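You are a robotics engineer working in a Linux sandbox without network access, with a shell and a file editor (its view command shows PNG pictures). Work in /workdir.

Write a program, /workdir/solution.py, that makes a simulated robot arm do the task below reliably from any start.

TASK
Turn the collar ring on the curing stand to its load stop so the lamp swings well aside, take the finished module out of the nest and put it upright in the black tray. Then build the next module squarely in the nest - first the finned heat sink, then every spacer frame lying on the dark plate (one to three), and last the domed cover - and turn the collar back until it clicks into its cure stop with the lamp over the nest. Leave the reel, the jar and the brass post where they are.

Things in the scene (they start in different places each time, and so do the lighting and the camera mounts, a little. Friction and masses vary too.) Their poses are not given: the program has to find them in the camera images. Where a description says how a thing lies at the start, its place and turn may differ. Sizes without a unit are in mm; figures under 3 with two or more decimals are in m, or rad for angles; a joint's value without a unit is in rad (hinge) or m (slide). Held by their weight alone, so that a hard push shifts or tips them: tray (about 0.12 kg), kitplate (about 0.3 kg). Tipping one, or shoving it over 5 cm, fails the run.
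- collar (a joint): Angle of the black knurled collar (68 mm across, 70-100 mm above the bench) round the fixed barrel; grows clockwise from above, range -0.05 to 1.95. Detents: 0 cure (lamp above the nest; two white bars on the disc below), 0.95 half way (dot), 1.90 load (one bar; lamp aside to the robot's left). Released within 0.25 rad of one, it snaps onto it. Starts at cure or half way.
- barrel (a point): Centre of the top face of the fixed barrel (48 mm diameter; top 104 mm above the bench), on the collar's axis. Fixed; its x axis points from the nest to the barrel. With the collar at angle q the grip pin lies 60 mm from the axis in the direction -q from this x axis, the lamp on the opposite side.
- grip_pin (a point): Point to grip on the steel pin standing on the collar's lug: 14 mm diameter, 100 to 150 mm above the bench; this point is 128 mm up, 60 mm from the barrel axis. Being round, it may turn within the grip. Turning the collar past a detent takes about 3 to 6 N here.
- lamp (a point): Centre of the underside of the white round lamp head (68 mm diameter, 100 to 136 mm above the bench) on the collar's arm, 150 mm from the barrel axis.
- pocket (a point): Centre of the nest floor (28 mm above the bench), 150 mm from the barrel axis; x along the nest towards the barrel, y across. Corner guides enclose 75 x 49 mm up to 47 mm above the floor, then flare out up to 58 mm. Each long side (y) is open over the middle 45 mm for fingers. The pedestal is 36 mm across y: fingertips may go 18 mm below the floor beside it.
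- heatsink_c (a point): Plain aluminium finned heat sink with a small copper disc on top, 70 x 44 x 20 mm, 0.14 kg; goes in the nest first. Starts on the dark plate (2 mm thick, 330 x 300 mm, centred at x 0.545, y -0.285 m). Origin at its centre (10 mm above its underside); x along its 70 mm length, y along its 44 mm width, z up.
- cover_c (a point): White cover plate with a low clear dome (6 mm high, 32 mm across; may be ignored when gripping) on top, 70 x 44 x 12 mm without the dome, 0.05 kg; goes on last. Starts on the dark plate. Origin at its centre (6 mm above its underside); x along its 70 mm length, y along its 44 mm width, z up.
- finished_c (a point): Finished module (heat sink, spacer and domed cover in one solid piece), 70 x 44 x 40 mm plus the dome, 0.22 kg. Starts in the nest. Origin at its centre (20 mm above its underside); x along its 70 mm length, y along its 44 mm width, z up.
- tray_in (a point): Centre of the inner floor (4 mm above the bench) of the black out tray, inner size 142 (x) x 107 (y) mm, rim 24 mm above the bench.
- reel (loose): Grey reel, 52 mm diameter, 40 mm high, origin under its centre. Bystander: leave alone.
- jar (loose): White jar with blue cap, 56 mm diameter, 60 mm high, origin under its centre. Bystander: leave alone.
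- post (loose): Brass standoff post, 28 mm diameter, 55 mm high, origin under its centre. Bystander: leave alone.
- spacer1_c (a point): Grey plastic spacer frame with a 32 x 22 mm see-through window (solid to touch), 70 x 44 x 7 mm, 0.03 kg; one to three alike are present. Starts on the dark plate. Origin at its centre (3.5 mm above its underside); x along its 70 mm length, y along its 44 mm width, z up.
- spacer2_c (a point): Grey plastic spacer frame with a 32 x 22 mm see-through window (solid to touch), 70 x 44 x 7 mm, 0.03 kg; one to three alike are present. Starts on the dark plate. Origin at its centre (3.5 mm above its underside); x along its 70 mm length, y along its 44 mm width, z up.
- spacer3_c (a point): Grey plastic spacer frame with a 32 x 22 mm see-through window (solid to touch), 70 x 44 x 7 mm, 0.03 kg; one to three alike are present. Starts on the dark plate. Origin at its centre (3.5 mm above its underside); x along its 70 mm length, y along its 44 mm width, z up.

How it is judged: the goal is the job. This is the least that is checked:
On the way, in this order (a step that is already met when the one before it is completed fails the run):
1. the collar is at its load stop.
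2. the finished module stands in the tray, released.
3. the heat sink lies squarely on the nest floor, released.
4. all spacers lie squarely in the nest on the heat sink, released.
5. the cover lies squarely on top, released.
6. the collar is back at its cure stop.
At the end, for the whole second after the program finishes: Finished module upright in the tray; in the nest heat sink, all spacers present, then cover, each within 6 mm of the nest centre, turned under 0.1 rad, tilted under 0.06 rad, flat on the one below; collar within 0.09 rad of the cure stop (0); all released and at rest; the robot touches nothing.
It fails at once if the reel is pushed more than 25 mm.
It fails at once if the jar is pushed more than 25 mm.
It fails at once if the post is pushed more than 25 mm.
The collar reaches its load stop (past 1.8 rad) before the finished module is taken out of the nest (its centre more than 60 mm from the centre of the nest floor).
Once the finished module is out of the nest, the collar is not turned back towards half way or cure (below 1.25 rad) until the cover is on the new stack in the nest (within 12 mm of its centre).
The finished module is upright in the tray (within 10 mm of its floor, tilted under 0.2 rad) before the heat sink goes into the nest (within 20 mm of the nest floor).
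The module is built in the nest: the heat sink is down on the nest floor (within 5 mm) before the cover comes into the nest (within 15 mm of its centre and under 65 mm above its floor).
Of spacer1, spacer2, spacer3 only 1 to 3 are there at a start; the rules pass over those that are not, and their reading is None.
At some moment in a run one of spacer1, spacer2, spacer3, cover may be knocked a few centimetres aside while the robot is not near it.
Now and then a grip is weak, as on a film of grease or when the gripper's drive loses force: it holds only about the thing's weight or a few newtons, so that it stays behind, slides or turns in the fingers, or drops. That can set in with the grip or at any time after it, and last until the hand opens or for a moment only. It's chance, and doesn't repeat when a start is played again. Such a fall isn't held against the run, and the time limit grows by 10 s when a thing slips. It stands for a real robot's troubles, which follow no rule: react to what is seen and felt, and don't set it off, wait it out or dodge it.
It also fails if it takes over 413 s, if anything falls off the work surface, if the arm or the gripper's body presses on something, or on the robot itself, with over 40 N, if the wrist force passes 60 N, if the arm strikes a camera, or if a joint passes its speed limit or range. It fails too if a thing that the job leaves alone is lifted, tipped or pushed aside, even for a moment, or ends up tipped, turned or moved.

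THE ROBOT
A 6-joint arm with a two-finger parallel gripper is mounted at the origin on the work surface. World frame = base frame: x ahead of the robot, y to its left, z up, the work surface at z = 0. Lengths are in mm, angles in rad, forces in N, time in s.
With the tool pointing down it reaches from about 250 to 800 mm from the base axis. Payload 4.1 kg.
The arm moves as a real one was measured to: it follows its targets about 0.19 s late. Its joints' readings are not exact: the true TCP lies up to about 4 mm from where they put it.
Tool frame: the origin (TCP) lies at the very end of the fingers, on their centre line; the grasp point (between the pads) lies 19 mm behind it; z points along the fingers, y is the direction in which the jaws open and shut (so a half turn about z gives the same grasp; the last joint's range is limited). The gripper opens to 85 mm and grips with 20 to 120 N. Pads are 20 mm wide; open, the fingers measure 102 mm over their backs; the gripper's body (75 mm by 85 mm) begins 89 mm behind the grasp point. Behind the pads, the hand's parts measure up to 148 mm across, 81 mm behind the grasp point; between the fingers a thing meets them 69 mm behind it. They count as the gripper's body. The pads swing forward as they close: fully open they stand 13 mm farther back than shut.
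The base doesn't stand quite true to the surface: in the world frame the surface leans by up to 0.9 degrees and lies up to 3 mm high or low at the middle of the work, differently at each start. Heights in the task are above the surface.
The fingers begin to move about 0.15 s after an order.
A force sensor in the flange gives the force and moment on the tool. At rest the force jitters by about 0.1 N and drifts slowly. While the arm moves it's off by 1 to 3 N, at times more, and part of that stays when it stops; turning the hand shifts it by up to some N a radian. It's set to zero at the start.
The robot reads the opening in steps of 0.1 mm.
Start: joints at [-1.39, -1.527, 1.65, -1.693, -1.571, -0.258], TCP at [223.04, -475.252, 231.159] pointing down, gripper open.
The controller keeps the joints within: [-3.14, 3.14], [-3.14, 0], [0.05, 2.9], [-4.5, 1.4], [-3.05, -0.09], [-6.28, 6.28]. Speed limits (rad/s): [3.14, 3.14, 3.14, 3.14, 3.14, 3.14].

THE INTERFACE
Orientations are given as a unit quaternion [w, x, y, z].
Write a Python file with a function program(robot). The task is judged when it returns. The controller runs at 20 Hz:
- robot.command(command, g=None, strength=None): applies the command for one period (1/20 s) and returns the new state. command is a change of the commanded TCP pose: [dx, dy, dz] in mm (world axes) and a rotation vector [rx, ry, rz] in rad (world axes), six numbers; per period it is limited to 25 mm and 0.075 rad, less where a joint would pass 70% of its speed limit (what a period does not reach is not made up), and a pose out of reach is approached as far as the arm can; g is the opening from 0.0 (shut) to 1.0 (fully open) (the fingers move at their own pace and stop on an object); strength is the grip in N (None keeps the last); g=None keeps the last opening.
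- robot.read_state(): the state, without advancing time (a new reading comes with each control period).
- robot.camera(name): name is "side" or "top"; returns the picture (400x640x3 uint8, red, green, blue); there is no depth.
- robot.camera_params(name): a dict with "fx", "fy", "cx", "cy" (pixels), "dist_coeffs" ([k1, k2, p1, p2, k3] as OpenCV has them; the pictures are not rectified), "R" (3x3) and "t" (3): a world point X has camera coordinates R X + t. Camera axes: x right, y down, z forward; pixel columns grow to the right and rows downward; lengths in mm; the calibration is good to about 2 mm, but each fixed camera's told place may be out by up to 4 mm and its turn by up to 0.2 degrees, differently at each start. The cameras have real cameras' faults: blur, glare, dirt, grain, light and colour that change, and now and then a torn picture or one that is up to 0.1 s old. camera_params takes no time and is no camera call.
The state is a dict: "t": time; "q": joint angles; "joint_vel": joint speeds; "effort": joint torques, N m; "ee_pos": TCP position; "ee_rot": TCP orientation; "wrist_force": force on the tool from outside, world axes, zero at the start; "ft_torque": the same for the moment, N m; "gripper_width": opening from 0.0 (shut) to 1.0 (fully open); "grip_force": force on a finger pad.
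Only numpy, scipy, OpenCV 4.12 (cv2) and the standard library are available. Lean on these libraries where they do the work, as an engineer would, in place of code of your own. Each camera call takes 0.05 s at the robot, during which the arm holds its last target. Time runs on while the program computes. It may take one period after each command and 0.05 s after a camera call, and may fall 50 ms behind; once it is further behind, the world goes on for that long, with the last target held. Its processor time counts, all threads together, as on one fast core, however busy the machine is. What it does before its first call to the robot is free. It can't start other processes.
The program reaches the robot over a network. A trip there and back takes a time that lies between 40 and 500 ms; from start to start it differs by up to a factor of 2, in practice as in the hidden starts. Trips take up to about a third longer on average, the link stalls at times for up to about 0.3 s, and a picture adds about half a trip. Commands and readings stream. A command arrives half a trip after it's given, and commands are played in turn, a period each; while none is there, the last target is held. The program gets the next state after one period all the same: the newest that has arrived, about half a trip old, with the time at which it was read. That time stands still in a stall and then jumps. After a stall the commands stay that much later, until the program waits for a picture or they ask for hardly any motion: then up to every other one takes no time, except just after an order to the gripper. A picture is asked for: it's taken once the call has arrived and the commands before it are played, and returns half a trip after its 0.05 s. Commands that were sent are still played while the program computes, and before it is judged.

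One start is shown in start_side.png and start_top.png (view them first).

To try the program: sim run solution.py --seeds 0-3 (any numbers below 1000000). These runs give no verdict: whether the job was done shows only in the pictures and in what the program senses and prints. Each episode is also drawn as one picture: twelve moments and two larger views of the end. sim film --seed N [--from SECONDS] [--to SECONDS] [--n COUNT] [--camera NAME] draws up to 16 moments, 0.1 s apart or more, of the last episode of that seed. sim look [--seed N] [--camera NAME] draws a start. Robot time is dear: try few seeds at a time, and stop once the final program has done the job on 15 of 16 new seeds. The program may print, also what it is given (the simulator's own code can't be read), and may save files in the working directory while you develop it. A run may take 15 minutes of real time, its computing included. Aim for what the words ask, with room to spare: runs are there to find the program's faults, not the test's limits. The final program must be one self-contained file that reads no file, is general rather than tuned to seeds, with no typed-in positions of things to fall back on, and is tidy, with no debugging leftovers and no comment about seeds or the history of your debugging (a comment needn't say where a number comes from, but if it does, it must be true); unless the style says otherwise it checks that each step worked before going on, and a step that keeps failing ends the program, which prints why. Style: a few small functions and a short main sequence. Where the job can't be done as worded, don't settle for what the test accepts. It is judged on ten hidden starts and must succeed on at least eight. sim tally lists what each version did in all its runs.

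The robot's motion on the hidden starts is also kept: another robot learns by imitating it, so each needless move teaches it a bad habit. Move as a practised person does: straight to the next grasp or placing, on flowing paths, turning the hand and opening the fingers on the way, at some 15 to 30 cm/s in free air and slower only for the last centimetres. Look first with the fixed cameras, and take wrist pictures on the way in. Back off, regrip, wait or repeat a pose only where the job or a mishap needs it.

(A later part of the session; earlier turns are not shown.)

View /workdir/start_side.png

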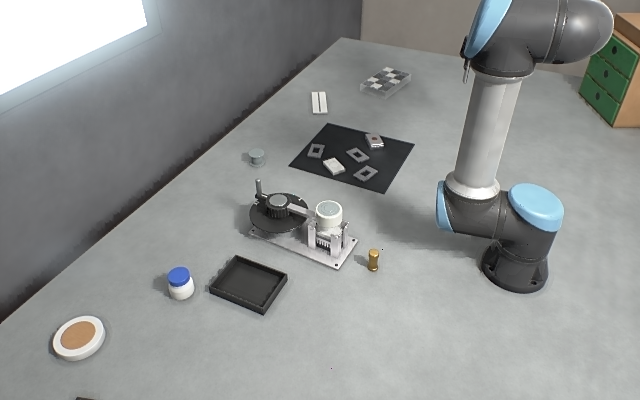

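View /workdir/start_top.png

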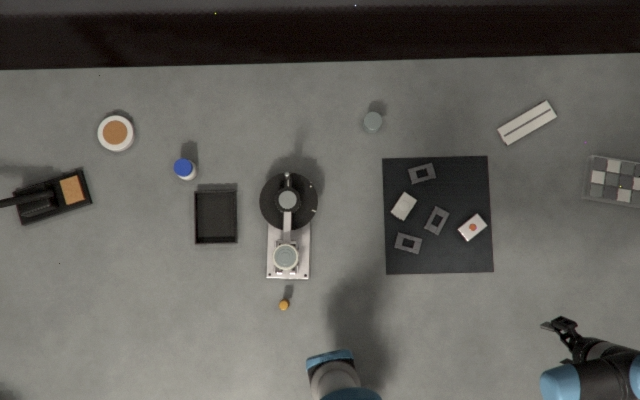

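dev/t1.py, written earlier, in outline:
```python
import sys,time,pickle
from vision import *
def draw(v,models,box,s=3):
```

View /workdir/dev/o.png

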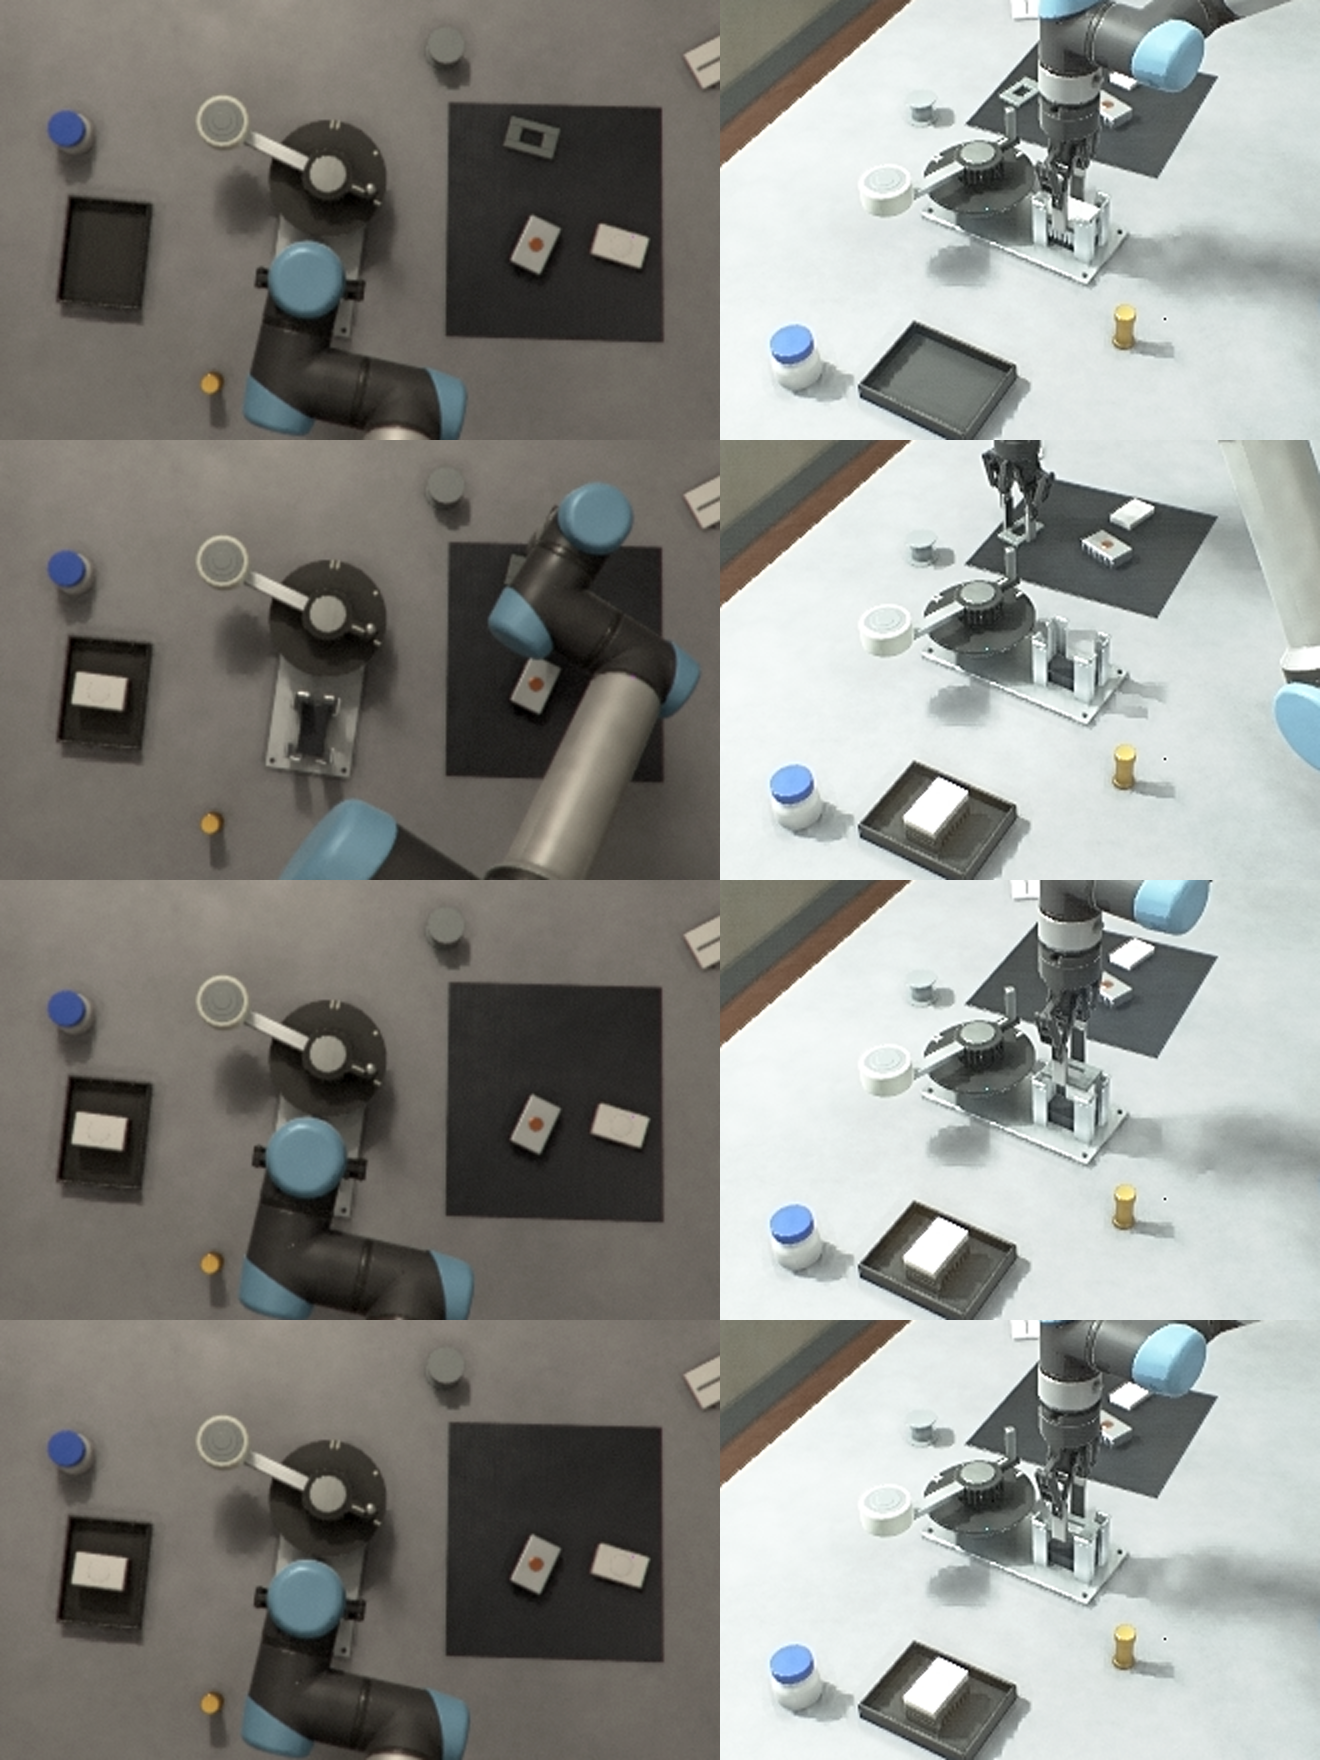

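```bash
cd /workdir/dev; cat > t3.py <<'E'
from t1 import *
d=pickle.load(open('exp1.pkl','rb')); cams=[Camera(*c) for c in d['cams']]
ee=dict(mod=(440.9,50.4,48.35),pre=(662.7,-250.8,10),grip=(662.8,-250.9,3.6),over=(440.5,50.5,95),**{'in':(440.5,50.3,68)})
o=[]
for k,p in ee.items():
    V=[]
    for c,n in zip(cams,('top','side')):
        im=d['IM'][k][n].astype(np.float32); b=(im[...,2]-im[...,0])[...,None]*np.ones(3)*2; V.append(View(c,b))
    best=max(((V[0].support(placed(circle(r,h),(p[0]+dx,p[1]+dy,0),p[2]))+V[1].support(placed(circle(r,h),(p[0]+dx,p[1]+dy,0),p[2])),r,h,dx,dy) for r in (36,38,40) for h in range(300,380,3) for dx in (-3,0,3) for dy in (-3,0,3)))
    _,r,h,dx,dy=best; x=np.array([dx,dy,h,r],float)
    for _ in range(3):
        f=lambda x:placed(circle(38,0)*[[x[3]/38]*3,[1]*3],(p[0]+x[0],p[1]+x[1],0),p[2]+x[2])
        E=[v.edges_near(f(x),2.5) for v in V]
        x=least_squares(lambda x:np.concatenate([edge_errors(v.camera,f(x),e) for v,e in zip(V,E)]),x,loss='cauchy',f_scale=.3).x
    print(k,best,x)
    row=[]
    for c,n in zip(cams,('top','side')):
        u=c.project(f(x)[:,0]).mean(0).astype(int); u=np.maximum(u,35); row.append(draw(View(c,d['IM'][k][n]),[f(x)],np.array([u[0]-35,u[1]-35,u[0]+35,u[1]+35]),5))
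    o.append(np.vstack(row))
cv2.imwrite('o.png',np.hstack(o))
V=[View(c,d['IM']['grip'][n]) for c,n in zip(cams,('top','side'))]
m=part_model('module'); p=search(V,[m],around(d['tr'],30),np.arange(0,3.14,.1),z=4)[0]; print(refine(V,m,p,4),refine(V[:1],m,p,4),d['tr'])
for k in range(16):
    V=views(k); st=find_stand(V[0]); pl=find_plate(V[0]); fr,st,pl=align_cameras(V,st,pl); q=find_collar(V,st)
    n=np.r_[st[:2]-150*heading(st[2]),st[2]]
    p=refine(V[:1],m,n,28)
    by=[search(V,[circle(r,h,step=3)],(200,900,-520,620),[0.])[0] for r,h in ((26,40),(28,60),(14,55))]
    print(k,round(q,2),turn(-st[2])@(p-n)*[1,1,100] if q>.3 else '', np.array(by)[:,:2].ravel())
E
python3 t3.py
```

View /workdir/dev/o.png

```text
mod (np.float64(1.7182130963785665), 36, 360, 0, 0) [ -0.97   0.87 359.06  37.3 ]
pre (np.float64(1.568803515936084), 38, 354, 3, 3) [  1.11   3.57 359.26  38.4 ]
grip (np.float64(1.5853385029099432), 36, 354, 3, 3) [ -2.29   7.18 360.49  37.9 ]
over (np.float64(1.724549135870297), 36, 360, -3, 0) [ -0.49   0.37 359.43  37.37]
in (np.float64(1.7113707003954812), 36, 360, 0, 0) [ -0.62   0.74 358.91  37.34]
[483.8  342.33   1.47] [483.84 342.46   1.47] [483.15 341.99  -0.07]
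0 0.97 [ 0.24  1.11 -4.06] [682. 474. 682.  10. 334. 194.]
1 0.96 [-0.7  -0.39  0.95] [786. -80. 410. 160. 284. 174.]
2 -0.02  [ 810. -102.  438.  -26.  218.  278.]
3 0.94 [-0.74  0.03 -0.68] [778. -92. 582.   8. 296. 184.]
4 -0.01  [ 772.  -52.  442.  188.  648. -232.]
5 0.96 [-0.96 -0.   -2.69] [ 784. -134.  674.  454.  310.  246.]
6 0.97 [0.54 0.09 2.54] [838. -80. 458.  40. 280. 252.]
7 0.95 [-0.13  0.32  2.92] [650. 396. 646. 394. 310. 182.]
8 0.94 [ 0.87 -0.67 -2.7 ] [592. 130. 592. 130. 346. 200.]
9 0.94 [ 0.59  1.16 -0.67] [600.  62. 600. 400. 330. 190.]
10 0.48 [-0.32 -0.97  1.6 ] [626.  82. 694. 452. 300. 186.]
11 0.95 [-1.33  0.99 -2.33] [ 796. -148.  614. -104.  270.  236.]
12 0.95 [-1.08 -1.45 -0.64] [668. 418. 692. 148. 288. 254.]
13 0.96 [-1.14  1.02  0.61] [676.  48. 662.  68. 330. 192.]
14 -0.02  [ 828. -138.  386.  174.  304.  260.]
15 -0.02  [586. 152. 582. 150. 318. 154.]
```

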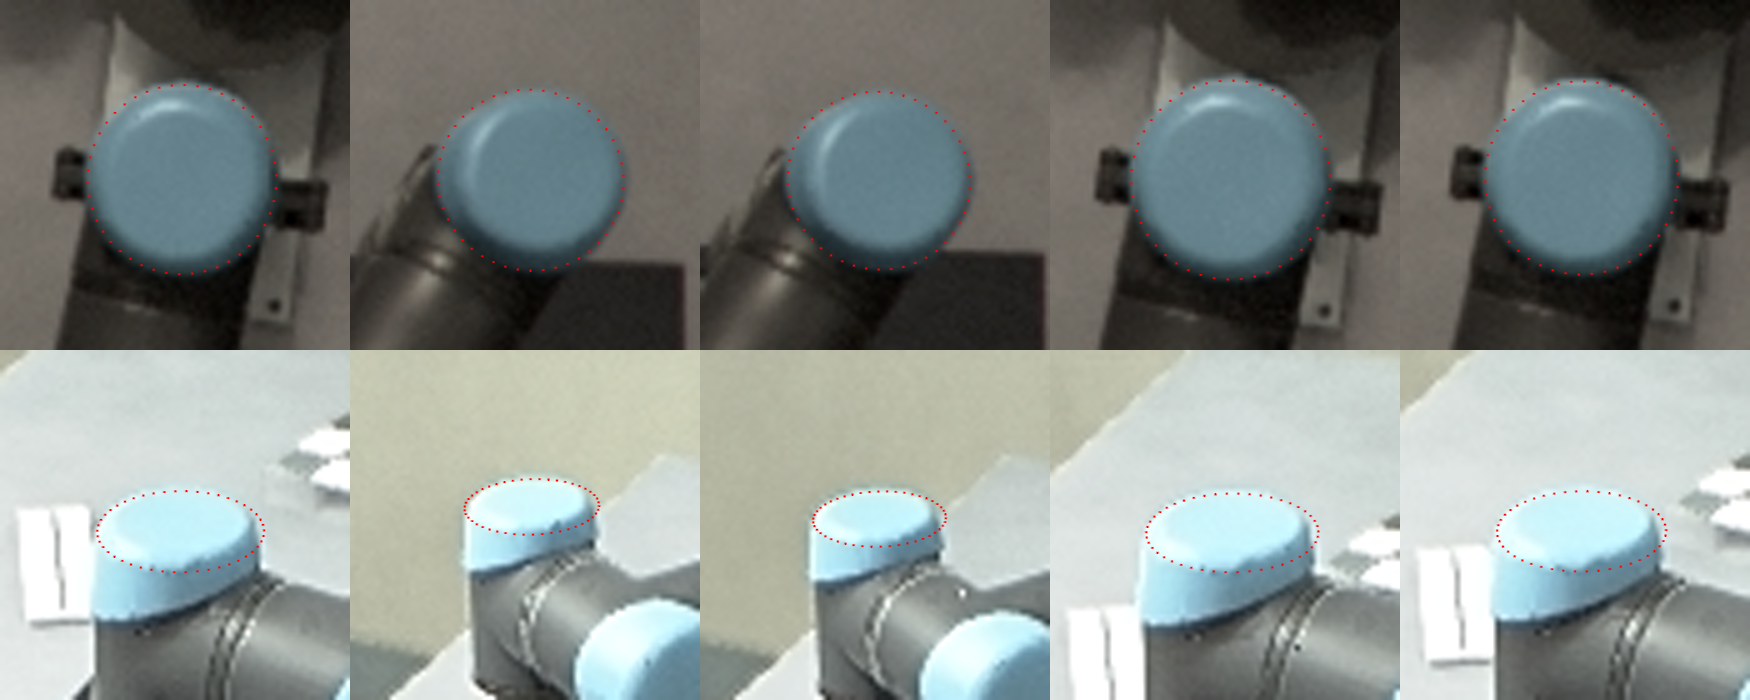

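```bash
cd /workdir/dev; cat > t4.py <<'E'
from t1 import *
def cap_points(g,az):
    a=np.linspace(0,2*np.pi,72,endpoint=False); H,R,f,R2,d0,d1=g
    rings=[(R-f,H+0*a),(R-.3*f,H-.3*f+0*a),(R,H-f+0*a),(R2,H-d0-d1*np.cos(a))]
    return np.vstack([np.c_[r*np.cos(a+az),r*np.sin(a+az),z] for r,z in rings])
A=np.linspace(0,2*np.pi,40,endpoint=False); N=np.c_[np.cos(A),np.sin(A)]
def sil(cam,P):
    i=(cam.project(P)@N.T).argmax(0); return np.stack([P[i],np.c_[-N[:,1],N[:,0],0*A]@cam.R],1)
def blue(c,im):
    im=im.astype(np.float32); return View(c,(im[...,2:]-im[...,:1])*2)
if __name__=='__main__':
    d=pickle.load(open('exp1.pkl','rb')); cams=[Camera(*c) for c in d['cams']]
    ee=dict(mod=(440.9,50.4,48.35),pre=(662.7,-250.8,10),grip=(662.8,-250.9,3.6),over=(440.5,50.5,95),**{'in':(440.5,50.3,68)})
    VV={k:[blue(c,d['IM'][k][n]) for c,n in zip(cams,('top','side'))] for k in ee}
    az=lambda p:np.arctan2(p[1],p[0])-np.arcsin(133.3/np.hypot(*p[:2]))
    x=np.r_[364,37,8,38,26,12,np.zeros(10)]
    M=lambda x,i,p,c:sil(c,cap_points(x[:6],az(p))+p+np.r_[x[6+2*i:8+2*i],0])
    for reach in (4,3,2,2):
        E={k:[v.edges_near(M(x,i,p,v.camera),reach) for v in VV[k]] for i,(k,p) in enumerate(ee.items())}
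        r=least_squares(lambda x:np.concatenate([edge_errors(v.camera,M(x,i,p,v.camera),e) for i,(k,p) in enumerate(ee.items()) for v,e in zip(VV[k],E[k])]),x,loss='cauchy',f_scale=.3); x=r.x; print(x,np.std(r.fun))
    o=[]
    for i,(k,p) in enumerate(ee.items()):
        row=[]
        for c,n,v in zip(cams,('top','side'),VV[k]):
            m=M(x,i,p,c); print(k,n,v.support(m)); u=c.project(m[:,0]).mean(0).astype(int); u=np.maximum(u,35); row.append(draw(View(c,d['IM'][k][n]),[m],np.array([u[0]-35,u[1]-35,u[0]+35,u[1]+35]),5))
        o.append(np.vstack(row))
    cv2.imwrite('o.png',np.hstack(o))
E
python3 t4.py
```

View /workdir/dev/o.png

```text
[366.17  37.52  15.6   37.92  33.64  16.71  -0.43   0.91   2.92   0.33   0.76   3.38   0.06   0.54  -0.17   0.91] 0.38974161840306404
[365.04  37.16  13.24  38.2   33.51  17.31  -0.01   1.08   3.66   0.15   0.87   3.49   0.39   0.64   0.21   1.07] 0.3358744668019534
[365.    37.12  13.22  38.25  33.68  17.39   0.03   1.11   3.81   0.05   1.04   3.47   0.52   0.68   0.34   1.06] 0.2578806720068829
[364.98  37.12  13.23  38.26  33.75  17.43   0.03   1.11   3.89   0.     1.09   3.46   0.54   0.69   0.35   1.04] 0.2584754958417638
mod top 0.9808520498909623
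mod side 0.9548333343880607
pre top 0.9780396698583566
pre side 0.7047067410971137
grip top 0.9817004512717051
grip side 0.7919178474871397
over top 0.9814069365081426
over side 0.919714962460155
in top 0.9830509958696464
in side 0.9357419202017416
```

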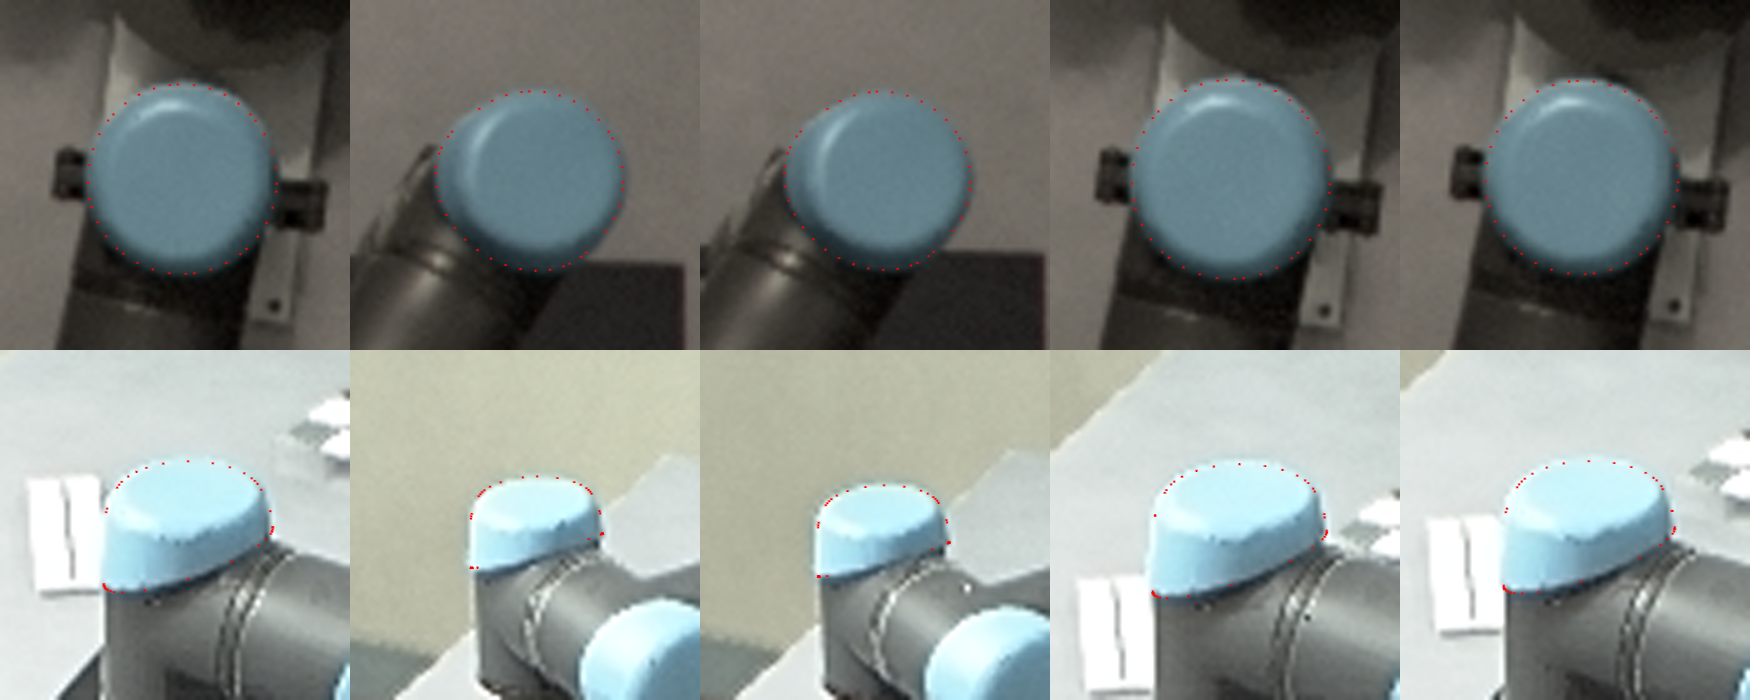

